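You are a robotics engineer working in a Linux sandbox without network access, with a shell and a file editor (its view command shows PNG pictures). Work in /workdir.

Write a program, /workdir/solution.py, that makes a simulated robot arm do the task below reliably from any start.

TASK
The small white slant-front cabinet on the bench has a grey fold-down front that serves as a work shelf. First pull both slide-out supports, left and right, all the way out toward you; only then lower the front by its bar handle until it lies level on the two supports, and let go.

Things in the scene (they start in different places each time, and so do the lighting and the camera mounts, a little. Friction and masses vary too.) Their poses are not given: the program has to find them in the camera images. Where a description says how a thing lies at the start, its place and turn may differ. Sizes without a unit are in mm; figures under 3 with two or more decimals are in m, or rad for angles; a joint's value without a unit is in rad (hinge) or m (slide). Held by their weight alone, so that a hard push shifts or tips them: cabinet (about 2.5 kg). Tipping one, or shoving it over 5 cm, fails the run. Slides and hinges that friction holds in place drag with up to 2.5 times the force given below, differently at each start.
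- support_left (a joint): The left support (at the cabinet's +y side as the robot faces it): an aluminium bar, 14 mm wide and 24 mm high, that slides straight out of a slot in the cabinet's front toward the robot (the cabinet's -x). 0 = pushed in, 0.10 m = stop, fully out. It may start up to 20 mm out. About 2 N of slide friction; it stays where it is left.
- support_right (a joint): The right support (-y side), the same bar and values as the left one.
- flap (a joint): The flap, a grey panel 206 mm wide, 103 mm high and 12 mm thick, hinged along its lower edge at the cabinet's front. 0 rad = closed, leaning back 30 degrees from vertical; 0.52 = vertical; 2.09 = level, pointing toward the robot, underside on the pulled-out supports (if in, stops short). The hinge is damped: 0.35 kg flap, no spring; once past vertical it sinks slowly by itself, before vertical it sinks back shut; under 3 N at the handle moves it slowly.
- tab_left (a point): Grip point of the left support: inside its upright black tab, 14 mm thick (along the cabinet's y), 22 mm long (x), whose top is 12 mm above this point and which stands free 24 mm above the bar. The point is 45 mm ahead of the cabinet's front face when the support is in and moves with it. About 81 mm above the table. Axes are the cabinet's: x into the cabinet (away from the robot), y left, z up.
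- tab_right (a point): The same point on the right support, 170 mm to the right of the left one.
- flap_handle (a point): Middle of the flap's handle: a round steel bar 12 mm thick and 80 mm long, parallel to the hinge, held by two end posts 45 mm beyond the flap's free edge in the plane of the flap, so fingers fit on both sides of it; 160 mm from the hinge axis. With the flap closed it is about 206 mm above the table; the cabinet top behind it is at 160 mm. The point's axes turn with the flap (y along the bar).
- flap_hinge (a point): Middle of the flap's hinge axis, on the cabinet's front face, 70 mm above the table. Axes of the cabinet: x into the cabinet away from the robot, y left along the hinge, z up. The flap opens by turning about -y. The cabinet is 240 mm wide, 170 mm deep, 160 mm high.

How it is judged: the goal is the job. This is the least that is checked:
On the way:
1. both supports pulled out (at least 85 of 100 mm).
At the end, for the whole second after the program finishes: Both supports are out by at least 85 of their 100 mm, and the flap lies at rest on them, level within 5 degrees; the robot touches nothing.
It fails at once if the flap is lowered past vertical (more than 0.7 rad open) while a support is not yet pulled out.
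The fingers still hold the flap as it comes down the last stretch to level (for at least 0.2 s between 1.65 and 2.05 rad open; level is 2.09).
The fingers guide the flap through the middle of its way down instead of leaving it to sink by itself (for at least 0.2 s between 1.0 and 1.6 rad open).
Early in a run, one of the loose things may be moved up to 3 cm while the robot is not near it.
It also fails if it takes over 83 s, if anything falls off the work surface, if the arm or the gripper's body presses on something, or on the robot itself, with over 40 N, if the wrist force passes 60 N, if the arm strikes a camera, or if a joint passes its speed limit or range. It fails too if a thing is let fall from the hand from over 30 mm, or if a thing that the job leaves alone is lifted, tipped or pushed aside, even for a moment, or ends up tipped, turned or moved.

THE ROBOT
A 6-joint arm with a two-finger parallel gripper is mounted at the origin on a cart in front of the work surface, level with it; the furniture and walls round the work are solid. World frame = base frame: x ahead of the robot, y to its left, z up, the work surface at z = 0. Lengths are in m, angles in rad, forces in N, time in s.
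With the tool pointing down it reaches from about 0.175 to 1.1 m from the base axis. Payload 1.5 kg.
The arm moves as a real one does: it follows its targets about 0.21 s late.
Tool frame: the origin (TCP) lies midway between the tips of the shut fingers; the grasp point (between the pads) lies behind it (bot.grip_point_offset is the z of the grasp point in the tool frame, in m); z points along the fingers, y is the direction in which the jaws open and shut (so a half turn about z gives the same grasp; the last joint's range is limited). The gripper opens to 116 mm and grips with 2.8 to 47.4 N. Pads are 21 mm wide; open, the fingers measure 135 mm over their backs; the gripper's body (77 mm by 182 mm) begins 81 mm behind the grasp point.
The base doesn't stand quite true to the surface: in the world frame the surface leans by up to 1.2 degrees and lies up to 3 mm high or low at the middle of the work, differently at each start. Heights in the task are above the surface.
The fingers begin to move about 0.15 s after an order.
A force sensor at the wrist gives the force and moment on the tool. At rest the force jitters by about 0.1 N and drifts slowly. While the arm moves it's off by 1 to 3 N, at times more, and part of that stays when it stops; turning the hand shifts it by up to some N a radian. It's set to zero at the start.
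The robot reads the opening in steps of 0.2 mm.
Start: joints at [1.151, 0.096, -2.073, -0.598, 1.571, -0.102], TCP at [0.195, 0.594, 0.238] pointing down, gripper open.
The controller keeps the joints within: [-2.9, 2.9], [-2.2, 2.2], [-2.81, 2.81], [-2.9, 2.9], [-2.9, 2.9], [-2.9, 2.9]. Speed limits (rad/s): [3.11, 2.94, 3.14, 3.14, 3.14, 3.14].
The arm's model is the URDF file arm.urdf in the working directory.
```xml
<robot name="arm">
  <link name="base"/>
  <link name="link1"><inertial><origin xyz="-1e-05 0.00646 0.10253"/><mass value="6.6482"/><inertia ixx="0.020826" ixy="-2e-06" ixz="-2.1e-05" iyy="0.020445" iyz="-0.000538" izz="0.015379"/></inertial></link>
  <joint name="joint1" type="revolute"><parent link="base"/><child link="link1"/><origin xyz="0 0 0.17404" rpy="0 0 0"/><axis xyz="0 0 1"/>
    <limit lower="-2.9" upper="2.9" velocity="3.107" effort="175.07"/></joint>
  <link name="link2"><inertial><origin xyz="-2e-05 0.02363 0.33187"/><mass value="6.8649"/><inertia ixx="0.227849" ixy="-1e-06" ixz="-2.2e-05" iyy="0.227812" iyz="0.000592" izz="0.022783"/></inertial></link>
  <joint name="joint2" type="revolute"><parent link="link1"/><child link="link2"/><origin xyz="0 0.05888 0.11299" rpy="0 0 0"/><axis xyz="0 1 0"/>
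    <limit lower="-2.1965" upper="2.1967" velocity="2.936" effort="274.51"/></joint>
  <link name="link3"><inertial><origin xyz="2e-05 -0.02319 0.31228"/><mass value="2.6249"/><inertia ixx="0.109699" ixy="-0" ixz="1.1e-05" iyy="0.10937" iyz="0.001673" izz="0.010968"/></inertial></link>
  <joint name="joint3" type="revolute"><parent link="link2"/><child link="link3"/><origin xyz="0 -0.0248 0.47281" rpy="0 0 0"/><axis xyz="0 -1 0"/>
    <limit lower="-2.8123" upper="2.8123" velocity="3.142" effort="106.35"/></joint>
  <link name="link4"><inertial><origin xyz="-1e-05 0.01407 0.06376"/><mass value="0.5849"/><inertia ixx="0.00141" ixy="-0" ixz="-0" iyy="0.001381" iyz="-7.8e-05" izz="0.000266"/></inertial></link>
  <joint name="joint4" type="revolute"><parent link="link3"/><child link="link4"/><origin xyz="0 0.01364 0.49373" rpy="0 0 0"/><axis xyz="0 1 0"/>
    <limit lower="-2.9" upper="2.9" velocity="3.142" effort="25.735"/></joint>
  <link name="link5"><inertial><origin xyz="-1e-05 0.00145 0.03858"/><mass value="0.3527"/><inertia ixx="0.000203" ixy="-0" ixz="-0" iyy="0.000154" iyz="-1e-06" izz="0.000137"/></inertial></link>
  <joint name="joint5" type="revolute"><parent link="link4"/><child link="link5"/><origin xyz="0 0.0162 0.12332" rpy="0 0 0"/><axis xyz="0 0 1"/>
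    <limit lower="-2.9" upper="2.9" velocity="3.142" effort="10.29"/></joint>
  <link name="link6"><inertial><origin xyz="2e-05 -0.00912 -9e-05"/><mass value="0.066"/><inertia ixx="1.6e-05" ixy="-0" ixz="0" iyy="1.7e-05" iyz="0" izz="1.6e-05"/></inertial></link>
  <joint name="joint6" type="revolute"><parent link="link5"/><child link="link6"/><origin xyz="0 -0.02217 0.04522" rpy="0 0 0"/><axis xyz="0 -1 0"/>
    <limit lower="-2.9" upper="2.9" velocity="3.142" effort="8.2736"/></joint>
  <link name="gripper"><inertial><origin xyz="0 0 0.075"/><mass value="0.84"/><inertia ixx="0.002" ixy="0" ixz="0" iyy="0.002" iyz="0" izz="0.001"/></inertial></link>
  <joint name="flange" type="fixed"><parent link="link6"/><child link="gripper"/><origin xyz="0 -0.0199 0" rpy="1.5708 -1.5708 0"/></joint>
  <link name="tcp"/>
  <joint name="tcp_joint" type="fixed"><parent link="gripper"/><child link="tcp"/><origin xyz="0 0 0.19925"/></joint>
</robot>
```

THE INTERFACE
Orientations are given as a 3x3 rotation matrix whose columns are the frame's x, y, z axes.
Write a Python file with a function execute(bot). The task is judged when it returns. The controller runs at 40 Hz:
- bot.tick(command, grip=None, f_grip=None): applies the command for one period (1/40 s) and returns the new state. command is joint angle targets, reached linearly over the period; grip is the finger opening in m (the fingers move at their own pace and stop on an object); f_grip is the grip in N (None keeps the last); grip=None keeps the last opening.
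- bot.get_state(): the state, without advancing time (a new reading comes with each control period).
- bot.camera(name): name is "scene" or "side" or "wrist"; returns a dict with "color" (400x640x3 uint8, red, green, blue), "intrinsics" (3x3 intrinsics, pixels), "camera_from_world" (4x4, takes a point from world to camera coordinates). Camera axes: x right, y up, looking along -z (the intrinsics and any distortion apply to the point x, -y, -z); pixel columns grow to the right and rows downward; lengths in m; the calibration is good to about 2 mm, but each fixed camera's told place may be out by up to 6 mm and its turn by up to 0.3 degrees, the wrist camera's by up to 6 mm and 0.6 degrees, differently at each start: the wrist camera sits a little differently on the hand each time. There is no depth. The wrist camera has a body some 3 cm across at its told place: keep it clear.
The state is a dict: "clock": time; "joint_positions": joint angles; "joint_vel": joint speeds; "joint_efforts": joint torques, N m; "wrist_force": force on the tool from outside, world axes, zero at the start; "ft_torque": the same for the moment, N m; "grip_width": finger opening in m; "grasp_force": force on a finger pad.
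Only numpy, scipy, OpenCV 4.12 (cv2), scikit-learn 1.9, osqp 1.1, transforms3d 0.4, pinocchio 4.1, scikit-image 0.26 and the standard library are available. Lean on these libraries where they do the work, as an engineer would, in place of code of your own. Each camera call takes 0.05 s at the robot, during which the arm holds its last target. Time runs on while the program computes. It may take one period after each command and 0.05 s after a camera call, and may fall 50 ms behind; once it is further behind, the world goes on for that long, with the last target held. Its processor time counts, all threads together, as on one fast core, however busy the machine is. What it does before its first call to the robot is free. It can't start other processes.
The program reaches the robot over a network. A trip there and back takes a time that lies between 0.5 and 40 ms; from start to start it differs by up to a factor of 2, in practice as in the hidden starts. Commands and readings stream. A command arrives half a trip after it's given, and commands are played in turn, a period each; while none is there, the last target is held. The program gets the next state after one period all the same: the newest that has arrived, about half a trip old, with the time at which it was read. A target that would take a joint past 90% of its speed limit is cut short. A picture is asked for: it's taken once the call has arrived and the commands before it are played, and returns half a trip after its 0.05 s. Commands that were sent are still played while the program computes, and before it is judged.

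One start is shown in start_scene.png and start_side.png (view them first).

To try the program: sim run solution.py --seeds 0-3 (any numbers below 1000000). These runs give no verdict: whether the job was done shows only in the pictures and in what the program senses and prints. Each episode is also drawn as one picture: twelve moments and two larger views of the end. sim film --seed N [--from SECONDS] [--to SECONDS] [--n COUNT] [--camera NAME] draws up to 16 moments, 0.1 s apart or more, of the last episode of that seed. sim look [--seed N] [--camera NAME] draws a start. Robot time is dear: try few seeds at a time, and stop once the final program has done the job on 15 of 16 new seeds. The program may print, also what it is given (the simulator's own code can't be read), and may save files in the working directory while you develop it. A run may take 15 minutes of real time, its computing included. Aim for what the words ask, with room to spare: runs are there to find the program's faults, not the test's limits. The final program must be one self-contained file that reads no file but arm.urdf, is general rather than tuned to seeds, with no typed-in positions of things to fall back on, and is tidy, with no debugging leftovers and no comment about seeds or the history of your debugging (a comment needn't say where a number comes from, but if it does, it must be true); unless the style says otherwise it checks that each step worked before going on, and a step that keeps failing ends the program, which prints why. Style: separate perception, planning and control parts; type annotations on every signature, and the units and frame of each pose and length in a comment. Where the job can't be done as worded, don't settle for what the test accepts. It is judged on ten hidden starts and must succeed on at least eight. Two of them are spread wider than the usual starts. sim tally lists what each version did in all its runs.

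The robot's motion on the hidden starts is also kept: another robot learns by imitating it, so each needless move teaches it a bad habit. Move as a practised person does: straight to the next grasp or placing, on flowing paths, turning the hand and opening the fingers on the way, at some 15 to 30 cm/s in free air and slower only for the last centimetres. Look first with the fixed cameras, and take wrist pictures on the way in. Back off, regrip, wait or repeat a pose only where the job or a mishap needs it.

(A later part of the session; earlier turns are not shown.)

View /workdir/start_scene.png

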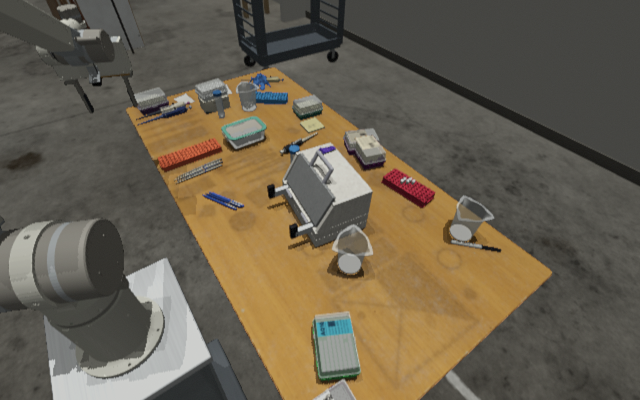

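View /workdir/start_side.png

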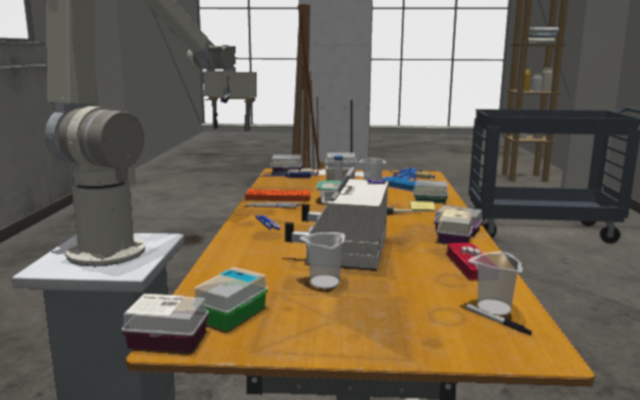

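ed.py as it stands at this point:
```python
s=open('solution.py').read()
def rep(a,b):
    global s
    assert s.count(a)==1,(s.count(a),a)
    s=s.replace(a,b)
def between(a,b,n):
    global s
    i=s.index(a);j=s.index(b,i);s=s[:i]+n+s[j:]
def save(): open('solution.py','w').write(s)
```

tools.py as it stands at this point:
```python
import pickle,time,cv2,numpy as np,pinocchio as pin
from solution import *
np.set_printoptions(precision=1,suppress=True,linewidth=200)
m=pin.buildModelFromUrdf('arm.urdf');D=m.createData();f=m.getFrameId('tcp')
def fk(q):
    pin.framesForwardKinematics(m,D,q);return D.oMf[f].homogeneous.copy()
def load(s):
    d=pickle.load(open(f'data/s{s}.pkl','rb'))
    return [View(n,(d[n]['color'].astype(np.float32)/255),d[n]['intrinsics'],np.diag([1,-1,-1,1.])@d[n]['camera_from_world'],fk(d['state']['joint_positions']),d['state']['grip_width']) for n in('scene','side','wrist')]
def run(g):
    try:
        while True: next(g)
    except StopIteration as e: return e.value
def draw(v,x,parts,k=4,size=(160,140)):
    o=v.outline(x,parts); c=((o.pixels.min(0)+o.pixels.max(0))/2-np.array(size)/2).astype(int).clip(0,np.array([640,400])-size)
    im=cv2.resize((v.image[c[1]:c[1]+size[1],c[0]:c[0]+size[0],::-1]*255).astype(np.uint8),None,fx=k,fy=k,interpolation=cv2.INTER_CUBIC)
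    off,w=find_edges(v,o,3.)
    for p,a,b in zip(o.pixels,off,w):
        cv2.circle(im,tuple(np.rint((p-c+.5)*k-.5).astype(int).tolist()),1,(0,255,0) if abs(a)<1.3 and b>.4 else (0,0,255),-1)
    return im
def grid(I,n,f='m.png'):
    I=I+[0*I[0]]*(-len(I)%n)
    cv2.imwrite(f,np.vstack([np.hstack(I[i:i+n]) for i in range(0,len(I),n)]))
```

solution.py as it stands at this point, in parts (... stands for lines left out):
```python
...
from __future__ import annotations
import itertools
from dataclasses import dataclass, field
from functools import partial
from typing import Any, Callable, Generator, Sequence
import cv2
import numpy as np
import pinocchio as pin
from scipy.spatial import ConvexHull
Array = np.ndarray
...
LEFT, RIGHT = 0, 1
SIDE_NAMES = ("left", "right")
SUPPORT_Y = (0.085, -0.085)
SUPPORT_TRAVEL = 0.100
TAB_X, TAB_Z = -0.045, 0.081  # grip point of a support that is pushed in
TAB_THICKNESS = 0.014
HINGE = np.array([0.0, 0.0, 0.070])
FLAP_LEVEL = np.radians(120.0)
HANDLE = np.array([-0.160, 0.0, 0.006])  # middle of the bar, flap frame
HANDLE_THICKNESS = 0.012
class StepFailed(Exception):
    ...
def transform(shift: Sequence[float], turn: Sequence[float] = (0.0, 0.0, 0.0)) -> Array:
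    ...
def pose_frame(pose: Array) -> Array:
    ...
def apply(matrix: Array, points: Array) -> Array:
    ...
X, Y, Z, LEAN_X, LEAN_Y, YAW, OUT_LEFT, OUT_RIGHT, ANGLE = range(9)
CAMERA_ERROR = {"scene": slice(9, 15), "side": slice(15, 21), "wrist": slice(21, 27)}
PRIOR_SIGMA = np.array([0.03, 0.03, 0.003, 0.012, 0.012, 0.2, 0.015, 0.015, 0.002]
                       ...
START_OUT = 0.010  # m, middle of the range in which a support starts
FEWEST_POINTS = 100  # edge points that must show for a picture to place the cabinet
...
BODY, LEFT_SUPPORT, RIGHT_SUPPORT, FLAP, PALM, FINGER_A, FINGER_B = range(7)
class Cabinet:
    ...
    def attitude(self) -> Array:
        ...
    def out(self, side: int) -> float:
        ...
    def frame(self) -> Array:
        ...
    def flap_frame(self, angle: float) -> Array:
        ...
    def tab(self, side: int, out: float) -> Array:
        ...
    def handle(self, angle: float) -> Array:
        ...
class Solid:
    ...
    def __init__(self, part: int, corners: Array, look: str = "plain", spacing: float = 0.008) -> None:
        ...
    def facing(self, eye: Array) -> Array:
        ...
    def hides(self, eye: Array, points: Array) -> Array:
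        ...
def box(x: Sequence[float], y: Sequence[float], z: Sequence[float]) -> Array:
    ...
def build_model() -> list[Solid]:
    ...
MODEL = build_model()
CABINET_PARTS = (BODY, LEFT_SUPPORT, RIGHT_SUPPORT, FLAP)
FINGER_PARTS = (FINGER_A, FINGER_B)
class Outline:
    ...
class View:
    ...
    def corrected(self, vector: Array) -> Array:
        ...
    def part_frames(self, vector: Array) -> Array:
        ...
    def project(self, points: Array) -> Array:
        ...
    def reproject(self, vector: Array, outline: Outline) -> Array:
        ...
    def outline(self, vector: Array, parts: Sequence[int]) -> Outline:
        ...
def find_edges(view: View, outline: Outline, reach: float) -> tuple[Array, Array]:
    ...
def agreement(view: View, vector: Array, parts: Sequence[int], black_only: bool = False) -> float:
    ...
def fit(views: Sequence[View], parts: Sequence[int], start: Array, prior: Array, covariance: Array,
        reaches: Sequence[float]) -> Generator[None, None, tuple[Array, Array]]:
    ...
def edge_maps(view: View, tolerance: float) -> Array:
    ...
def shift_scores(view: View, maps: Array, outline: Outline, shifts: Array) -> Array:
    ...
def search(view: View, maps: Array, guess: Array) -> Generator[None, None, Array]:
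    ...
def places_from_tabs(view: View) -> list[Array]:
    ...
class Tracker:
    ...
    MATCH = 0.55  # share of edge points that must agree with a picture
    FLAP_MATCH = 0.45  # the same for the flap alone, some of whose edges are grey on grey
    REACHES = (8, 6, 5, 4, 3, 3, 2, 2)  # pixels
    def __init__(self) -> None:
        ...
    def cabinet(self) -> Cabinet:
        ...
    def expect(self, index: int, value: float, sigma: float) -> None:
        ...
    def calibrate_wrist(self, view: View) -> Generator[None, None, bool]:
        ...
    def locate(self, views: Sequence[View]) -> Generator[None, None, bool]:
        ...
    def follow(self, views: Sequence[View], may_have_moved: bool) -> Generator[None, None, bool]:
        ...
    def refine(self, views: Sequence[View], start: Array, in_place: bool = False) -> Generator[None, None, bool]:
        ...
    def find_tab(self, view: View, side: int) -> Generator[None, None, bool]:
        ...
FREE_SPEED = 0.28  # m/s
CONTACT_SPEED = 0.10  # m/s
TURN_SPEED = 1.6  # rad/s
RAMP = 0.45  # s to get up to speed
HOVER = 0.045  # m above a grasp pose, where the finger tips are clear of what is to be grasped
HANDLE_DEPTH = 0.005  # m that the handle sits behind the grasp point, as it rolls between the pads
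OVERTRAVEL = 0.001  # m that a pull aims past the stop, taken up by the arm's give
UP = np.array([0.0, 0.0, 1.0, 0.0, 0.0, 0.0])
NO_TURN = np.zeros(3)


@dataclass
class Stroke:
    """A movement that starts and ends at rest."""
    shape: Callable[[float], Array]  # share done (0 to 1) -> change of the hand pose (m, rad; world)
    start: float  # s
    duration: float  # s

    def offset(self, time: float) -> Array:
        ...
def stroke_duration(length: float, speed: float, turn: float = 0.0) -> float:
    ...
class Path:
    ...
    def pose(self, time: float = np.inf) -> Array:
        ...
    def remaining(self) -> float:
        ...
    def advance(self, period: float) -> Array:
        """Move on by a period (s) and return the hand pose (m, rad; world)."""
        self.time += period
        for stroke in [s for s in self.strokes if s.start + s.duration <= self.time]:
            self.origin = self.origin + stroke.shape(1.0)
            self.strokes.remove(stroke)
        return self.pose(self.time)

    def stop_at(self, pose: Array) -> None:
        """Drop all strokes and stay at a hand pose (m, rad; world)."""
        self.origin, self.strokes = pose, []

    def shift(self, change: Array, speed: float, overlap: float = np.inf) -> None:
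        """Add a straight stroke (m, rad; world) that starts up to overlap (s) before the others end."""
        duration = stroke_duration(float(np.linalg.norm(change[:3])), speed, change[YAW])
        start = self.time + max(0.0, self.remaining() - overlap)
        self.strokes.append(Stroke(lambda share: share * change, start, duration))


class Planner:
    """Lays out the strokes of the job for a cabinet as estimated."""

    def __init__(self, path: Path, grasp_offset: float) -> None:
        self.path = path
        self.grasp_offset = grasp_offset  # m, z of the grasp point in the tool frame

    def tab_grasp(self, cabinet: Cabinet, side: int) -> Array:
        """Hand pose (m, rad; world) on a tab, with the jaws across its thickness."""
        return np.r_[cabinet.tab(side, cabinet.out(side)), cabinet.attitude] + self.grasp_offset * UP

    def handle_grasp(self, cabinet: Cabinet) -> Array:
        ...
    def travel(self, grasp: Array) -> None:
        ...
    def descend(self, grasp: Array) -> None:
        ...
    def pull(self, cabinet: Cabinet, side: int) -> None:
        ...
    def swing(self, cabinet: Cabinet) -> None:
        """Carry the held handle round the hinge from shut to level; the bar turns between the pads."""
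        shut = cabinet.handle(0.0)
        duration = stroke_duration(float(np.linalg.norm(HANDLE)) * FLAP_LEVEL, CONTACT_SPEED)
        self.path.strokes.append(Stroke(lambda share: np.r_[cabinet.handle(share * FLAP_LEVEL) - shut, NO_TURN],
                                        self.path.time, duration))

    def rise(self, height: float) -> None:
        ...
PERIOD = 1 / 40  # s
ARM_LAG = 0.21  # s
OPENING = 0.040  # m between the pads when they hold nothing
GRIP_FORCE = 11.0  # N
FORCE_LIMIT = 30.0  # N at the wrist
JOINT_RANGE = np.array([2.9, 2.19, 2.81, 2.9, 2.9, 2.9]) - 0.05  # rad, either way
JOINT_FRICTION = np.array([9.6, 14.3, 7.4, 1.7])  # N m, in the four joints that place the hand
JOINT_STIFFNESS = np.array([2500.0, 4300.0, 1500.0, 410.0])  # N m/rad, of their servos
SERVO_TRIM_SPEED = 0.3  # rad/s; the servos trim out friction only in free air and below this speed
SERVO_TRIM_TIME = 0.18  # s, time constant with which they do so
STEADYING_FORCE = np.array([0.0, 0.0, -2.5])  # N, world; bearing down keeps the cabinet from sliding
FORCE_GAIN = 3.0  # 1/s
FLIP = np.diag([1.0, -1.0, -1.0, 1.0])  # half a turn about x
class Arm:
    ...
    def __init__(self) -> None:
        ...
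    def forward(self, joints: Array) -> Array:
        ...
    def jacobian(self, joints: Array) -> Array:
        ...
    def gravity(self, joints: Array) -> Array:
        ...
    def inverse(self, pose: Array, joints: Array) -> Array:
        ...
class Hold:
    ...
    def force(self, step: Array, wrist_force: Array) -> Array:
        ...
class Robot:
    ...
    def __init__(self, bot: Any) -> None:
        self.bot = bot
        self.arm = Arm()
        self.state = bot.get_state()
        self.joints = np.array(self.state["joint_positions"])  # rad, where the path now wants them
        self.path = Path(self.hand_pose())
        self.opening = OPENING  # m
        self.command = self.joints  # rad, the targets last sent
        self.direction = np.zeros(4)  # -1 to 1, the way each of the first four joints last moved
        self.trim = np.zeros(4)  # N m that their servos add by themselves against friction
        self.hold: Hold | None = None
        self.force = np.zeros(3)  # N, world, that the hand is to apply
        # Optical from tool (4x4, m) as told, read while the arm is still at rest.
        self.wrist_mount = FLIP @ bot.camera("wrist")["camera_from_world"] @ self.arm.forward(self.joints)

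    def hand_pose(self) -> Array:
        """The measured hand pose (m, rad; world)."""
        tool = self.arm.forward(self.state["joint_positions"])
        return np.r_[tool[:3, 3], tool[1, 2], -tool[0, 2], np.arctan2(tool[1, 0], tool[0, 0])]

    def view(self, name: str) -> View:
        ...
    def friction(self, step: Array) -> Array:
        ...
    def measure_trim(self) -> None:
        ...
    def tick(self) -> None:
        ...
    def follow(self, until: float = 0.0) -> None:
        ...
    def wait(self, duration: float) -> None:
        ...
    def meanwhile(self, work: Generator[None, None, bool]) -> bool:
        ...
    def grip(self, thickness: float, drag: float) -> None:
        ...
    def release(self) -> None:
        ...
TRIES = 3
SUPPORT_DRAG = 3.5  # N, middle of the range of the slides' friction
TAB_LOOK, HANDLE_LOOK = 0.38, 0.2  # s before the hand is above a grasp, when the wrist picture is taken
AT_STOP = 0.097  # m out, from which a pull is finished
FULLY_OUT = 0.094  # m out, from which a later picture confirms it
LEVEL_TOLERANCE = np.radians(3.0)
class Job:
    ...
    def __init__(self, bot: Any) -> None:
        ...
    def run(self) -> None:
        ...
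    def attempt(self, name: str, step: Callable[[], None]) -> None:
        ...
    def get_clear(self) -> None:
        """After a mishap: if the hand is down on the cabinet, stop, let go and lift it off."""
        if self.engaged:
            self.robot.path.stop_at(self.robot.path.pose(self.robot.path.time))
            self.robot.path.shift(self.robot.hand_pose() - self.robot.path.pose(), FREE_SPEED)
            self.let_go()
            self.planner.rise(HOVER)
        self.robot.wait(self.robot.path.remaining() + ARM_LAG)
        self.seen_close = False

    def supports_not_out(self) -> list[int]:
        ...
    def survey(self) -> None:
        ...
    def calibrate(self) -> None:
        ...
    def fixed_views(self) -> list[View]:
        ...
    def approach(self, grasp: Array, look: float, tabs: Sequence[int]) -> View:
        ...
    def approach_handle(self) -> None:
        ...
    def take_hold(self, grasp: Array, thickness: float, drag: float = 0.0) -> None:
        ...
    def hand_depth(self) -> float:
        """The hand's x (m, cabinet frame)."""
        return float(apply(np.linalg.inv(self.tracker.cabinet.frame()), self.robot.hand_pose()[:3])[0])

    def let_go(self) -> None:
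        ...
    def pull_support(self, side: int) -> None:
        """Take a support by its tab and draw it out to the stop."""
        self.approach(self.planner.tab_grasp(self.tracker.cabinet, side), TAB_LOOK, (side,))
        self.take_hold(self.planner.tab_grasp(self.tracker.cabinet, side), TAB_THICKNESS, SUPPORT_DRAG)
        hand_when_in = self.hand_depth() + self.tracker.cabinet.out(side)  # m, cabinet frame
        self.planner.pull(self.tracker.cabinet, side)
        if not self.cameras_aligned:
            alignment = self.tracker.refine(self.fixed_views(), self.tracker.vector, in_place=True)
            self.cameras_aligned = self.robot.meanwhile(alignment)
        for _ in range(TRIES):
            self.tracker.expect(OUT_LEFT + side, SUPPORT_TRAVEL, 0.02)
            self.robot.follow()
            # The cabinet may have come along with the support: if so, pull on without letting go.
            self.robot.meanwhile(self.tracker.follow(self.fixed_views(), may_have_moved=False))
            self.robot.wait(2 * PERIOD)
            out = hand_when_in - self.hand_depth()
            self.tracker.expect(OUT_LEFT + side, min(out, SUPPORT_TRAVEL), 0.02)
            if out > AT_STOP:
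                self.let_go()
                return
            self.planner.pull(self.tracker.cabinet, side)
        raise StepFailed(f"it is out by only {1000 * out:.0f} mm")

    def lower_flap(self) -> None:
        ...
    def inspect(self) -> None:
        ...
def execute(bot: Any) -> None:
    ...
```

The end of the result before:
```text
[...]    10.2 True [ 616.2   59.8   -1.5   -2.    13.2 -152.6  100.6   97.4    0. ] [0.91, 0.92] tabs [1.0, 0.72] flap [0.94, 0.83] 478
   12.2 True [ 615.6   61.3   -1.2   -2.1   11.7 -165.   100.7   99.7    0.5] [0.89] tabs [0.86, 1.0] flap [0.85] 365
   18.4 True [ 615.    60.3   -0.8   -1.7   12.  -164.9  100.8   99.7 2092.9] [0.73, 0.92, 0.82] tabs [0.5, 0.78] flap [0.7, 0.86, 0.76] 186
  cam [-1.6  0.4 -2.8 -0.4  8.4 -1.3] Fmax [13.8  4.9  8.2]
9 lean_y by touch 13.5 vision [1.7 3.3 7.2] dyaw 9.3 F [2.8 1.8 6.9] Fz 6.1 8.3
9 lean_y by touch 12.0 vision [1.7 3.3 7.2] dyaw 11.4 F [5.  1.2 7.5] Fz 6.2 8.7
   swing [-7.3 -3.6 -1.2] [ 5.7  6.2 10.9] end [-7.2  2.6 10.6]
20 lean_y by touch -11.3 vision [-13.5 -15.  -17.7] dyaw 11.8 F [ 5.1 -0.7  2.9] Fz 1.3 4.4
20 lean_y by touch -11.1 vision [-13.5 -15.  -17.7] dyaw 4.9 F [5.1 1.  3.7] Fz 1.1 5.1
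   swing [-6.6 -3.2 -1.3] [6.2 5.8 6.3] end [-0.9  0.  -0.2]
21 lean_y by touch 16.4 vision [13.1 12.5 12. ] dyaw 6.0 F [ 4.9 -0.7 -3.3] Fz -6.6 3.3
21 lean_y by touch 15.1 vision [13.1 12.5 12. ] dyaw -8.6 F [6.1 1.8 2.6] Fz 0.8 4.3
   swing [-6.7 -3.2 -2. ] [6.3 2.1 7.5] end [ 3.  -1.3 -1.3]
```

```bash
cd /workdir; python - <<'E'
from ed import *
rep("NO_TURN = np.zeros(3)","NO_TURN = np.zeros(3)\nNEAREST_UPRIGHT = 0.365  # m from the base axis; any nearer, an upright hand folds the elbow too far\nWRIST_HEIGHT = 0.24  # m from the finger tips up to the wrist\nMOST_PITCH = 0.35  # rad; any more brings the gripper's body too near the cabinet")
rep('''class Planner:''','''def elbow_relief(cabinet: Cabinet, nearest: Array) -> Array:
    """Change of the hand's attitude (rad, world) that lets it reach a point (m, world) near the base.

    The wrist is pitched toward the cabinet, about the cabinet's y, by as little as will do.
    """
    inward = np.array([np.cos(cabinet.vector[YAW]), np.sin(cabinet.vector[YAW])])
    distance = np.linalg.norm(nearest[:2])
    gain = WRIST_HEIGHT * max(inward @ nearest[:2] / distance, 0.3)  # m of reach per rad
    return np.clip((NEAREST_UPRIGHT - distance) / gain, 0.0, MOST_PITCH) * np.array([-inward[1], inward[0], 0.0])


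class Planner:''')
rep("        return np.r_[cabinet.tab(side, cabinet.out(side)), cabinet.attitude]","        attitude = cabinet.attitude + elbow_relief(cabinet, cabinet.tab(side, SUPPORT_TRAVEL))\n        return np.r_[cabinet.tab(side, cabinet.out(side)), attitude]")
rep("        shut = cabinet.handle(0.0)\n","        shut, pitch = cabinet.handle(0.0), elbow_relief(cabinet, cabinet.handle(FLAP_LEVEL))\n")
rep("- shut, NO_TURN]","- shut, share * pitch]")
between("    def hand_pose","    def view(",'''    def hand_position(self) -> Array:
        """The measured place of the tool's origin (m, world)."""
        return self.arm.forward(self.state["joint_positions"])[:3, 3]

''')
rep("        self.path = Path(self.hand_pose())","        tool = self.arm.forward(self.joints)\n        self.path = Path(np.r_[tool[:3, 3], tool[1, 2], -tool[0, 2], np.arctan2(tool[1, 0], tool[0, 0])])")
rep("@ self.arm.forward(self.joints)","@ tool")
rep("self.robot.hand_pose()[:3]","self.robot.hand_position()")
between("            self.robot.path.stop_at(","            self.let_go()","            self.robot.halt()\n")
rep("    def wait(",'''    def halt(self) -> None:
        """Give up the path and bring the target back to where the hand is."""
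        self.path.stop()
        self.path.shift(np.r_[self.hand_position() - self.path.pose()[:3], NO_TURN], FREE_SPEED)

    def wait(''')
between("    def stop_at","    def shift",'''    def stop(self) -> None:
        """Drop what is left of all strokes."""
        self.origin, self.strokes = self.pose(self.time), []

''')
save()
E
cat > t10.py <<'E'
# kinematic dry run over a wide range of cabinet poses: joint range, speed, clearance
from tools import *
a=Arm();q0=np.array([1.151,0.096,-2.073,-0.598,1.571,-0.102])
L=np.linspace
hand=dict(fing=box((-.0105,.0105),(-.033,-.02,.02,.033),L(-.08,.002,8)),palm=box(L(-.0385,.0385,5),L(-.091,.091,13),(-.0925,-.12,-.15)),cam=box((.065,.08,.096),(-.01,.005,.02),(-.165,-.195)))
def sim(x,y,yaw):
    v=np.zeros(27);v[[0,1,5]]=x,y,yaw;T=a.forward(q0);P=Path(np.r_[T[:3,3],0,0,np.arctan2(T[1,0],T[0,0])]);pl=Planner(P,-.0115);Q=[q0];cl={k:1 for k in hand}
    def go(u=0,check=True):
        while P.remaining()>u:
            Q.append(a.inverse(P.advance(PERIOD),Q[-1]))
            if check and len(Q)%3==0:
                F=np.linalg.inv(View('scene',0,0,np.eye(4),np.eye(4),0).part_frames(v))@a.forward(Q[-1])
                for s in MODEL:
                    if s.part<4:
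                        for k,p in hand.items(): cl[k]=min(cl[k],(apply(F[s.part],p)@s.planes[:,:3].T+s.planes[:,3]).max(1).min())
    c=Cabinet(v)
    for s in(0,1):
        pl.travel(pl.tab_grasp(c,s));go(.3);pl.descend(pl.tab_grasp(c,s));go();pl.pull(c,s);go(0,False);v[6+s]=.1
    pl.travel(pl.handle_grasp(c));go(.15);pl.descend(pl.handle_grasp(c));go();pl.swing(c);go(0,False);v[8]=FLAP_LEVEL;pl.rise(.07);go()
    Q=np.array(Q);return 'q',abs(Q).max(0).round(2).tolist(),'qd',(abs(np.diff(Q,axis=0)).max()*40).round(1),{k:round(x*1e3) for k,x in cl.items()}
for x in(.44,.48,.52,.72):
  for y in(-.2,0,.2):
    for yaw in(-.8,0,.8):
        try:print(x,y,yaw,*sim(x,y,yaw))
        except StepFailed as e:print(x,y,yaw,e)
E
python t10.py
```

View /workdir/m2.png

```text
0.44 -0.2 -0.8 q [1.15, 0.47, 2.74, 1.14, 1.61, 1.37] qd 1.5 {'fing': 10, 'palm': 31, 'cam': 35}
0.44 -0.2 0 q [1.15, 0.54, 2.74, 1.14, 1.62, 1.09] qd 2.1 {'fing': 10, 'palm': 30, 'cam': 25}
0.44 -0.2 0.8 q [1.15, 0.81, 2.73, 1.16, 1.57, 1.7] qd 2.1 {'fing': 13, 'palm': 52, 'cam': 39}
0.44 0 -0.8 the path leaves the arm's reach
0.44 0 0 q [1.15, 0.45, 2.72, 0.77, 1.65, 1.74] qd 1.4 {'fing': 4, 'palm': 26, 'cam': 25}
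0.44 0 0.8 the path leaves the arm's reach
0.44 0.2 -0.8 q [1.15, 0.42, 2.73, 1.16, 1.57, 1.42] qd 2.1 {'fing': 13, 'palm': 52, 'cam': 39}
0.44 0.2 0 q [1.15, 0.43, 2.74, 1.14, 1.61, 1.32] qd 1.5 {'fing': 10, 'palm': 30, 'cam': 35}
0.44 0.2 0.8 q [1.15, 0.34, 2.74, 1.14, 1.58, 1.14] qd 2.1 {'fing': 10, 'palm': 31, 'cam': 25}
0.48 -0.2 -0.8 q [1.15, 0.4, 2.74, 1.19, 1.58, 1.33] qd 1.5 {'fing': 13, 'palm': 47, 'cam': 35}
0.48 -0.2 0 q [1.15, 0.53, 2.74, 1.19, 1.58, 1.12] qd 2.1 {'fing': 13, 'palm': 47, 'cam': 30}
0.48 -0.2 0.8 q [1.15, 0.7, 2.67, 1.14, 1.57, 1.62] qd 2.1 {'fing': 13, 'palm': 52, 'cam': 39}
0.48 0 -0.8 q [1.15, 0.42, 2.71, 1.19, 1.75, 1.02] qd 1.6 {'fing': 13, 'palm': 21, 'cam': 33}
0.48 0 0 q [1.15, 0.41, 2.74, 1.01, 1.6, 1.74] qd 1.4 {'fing': 8, 'palm': 43, 'cam': 25}
0.48 0 0.8 q [1.15, 0.4, 2.72, 1.19, 1.58, 1.29] qd 2.1 {'fing': 13, 'palm': 21, 'cam': 25}
0.48 0.2 -0.8 q [1.15, 0.34, 2.67, 1.14, 1.57, 1.38] qd 2.0 {'fing': 13, 'palm': 52, 'cam': 39}
0.48 0.2 0 q [1.15, 0.38, 2.74, 1.19, 1.58, 1.34] qd 1.5 {'fing': 13, 'palm': 47, 'cam': 35}
0.48 0.2 0.8 q [1.15, 0.25, 2.74, 1.19, 1.57, 1.11] qd 2.1 {'fing': 13, 'palm': 47, 'cam': 30}
0.52 -0.2 -0.8 q [1.15, 0.33, 2.69, 1.18, 1.57, 1.29] qd 1.6 {'fing': 13, 'palm': 52, 'cam': 39}
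0.52 -0.2 0 q [1.15, 0.46, 2.69, 1.18, 1.57, 1.15] qd 2.0 {'fing': 13, 'palm': 52, 'cam': 39}
0.52 -0.2 0.8 q [1.15, 0.6, 2.6, 1.13, 1.57, 1.56] qd 2.0 {'fing': 13, 'palm': 52, 'cam': 39}
0.52 0 -0.8 q [1.15, 0.38, 2.74, 1.17, 1.59, 1.0] qd 1.8 {'fing': 13, 'palm': 49, 'cam': 35}
0.52 0 0 q [1.15, 0.31, 2.74, 1.15, 1.57, 1.75] qd 1.4 {'fing': 13, 'palm': 52, 'cam': 39}
0.52 0 0.8 q [1.15, 0.43, 2.74, 1.17, 1.57, 1.26] qd 2.1 {'fing': 13, 'palm': 49, 'cam': 33}
0.52 0.2 -0.8 q [1.15, 0.39, 2.6, 1.13, 1.57, 1.34] qd 2.0 {'fing': 13, 'palm': 52, 'cam': 39}
0.52 0.2 0 q [1.15, 0.29, 2.69, 1.18, 1.57, 1.35] qd 1.5 {'fing': 13, 'palm': 52, 'cam': 39}
0.52 0.2 0.8 q [1.15, 0.3, 2.69, 1.18, 1.57, 1.09] qd 2.0 {'fing': 13, 'palm': 52, 'cam': 39}
0.72 -0.2 -0.8 q [1.15, 0.58, 2.29, 1.03, 1.57, 1.17] qd 1.6 {'fing': 13, 'palm': 52, 'cam': 39}
0.72 -0.2 0 q [1.15, 0.55, 2.35, 1.04, 1.57, 1.25] qd 1.9 {'fing': 13, 'palm': 52, 'cam': 39}
0.72 -0.2 0.8 q [1.15, 0.65, 2.41, 1.0, 1.57, 1.37] qd 1.9 {'fing': 13, 'palm': 52, 'cam': 39}
0.72 0 -0.8 q [1.15, 0.58, 2.32, 1.05, 1.57, 0.95] qd 1.8 {'fing': 13, 'palm': 52, 'cam': 39}
0.72 0 0 q [1.15, 0.49, 2.32, 1.07, 1.57, 1.69] qd 1.4 {'fing': 13, 'palm': 52, 'cam': 39}
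0.72 0 0.8 q [1.15, 0.58, 2.32, 1.05, 1.57, 1.13] qd 1.9 {'fing': 13, 'palm': 52, 'cam': 39}
0.72 0.2 -0.8 q [1.15, 0.65, 2.2, 1.0, 1.57, 1.21] qd 1.8 {'fing': 13, 'palm': 52, 'cam': 39}
0.72 0.2 0 q [1.15, 0.55, 2.26, 1.04, 1.57, 1.4] qd 1.5 {'fing': 13, 'palm': 52, 'cam': 39}
0.72 0.2 0.8 q [1.15, 0.58, 2.27, 1.03, 1.57, 1.02] qd 1.9 {'fing': 13, 'palm': 52, 'cam': 39}
```

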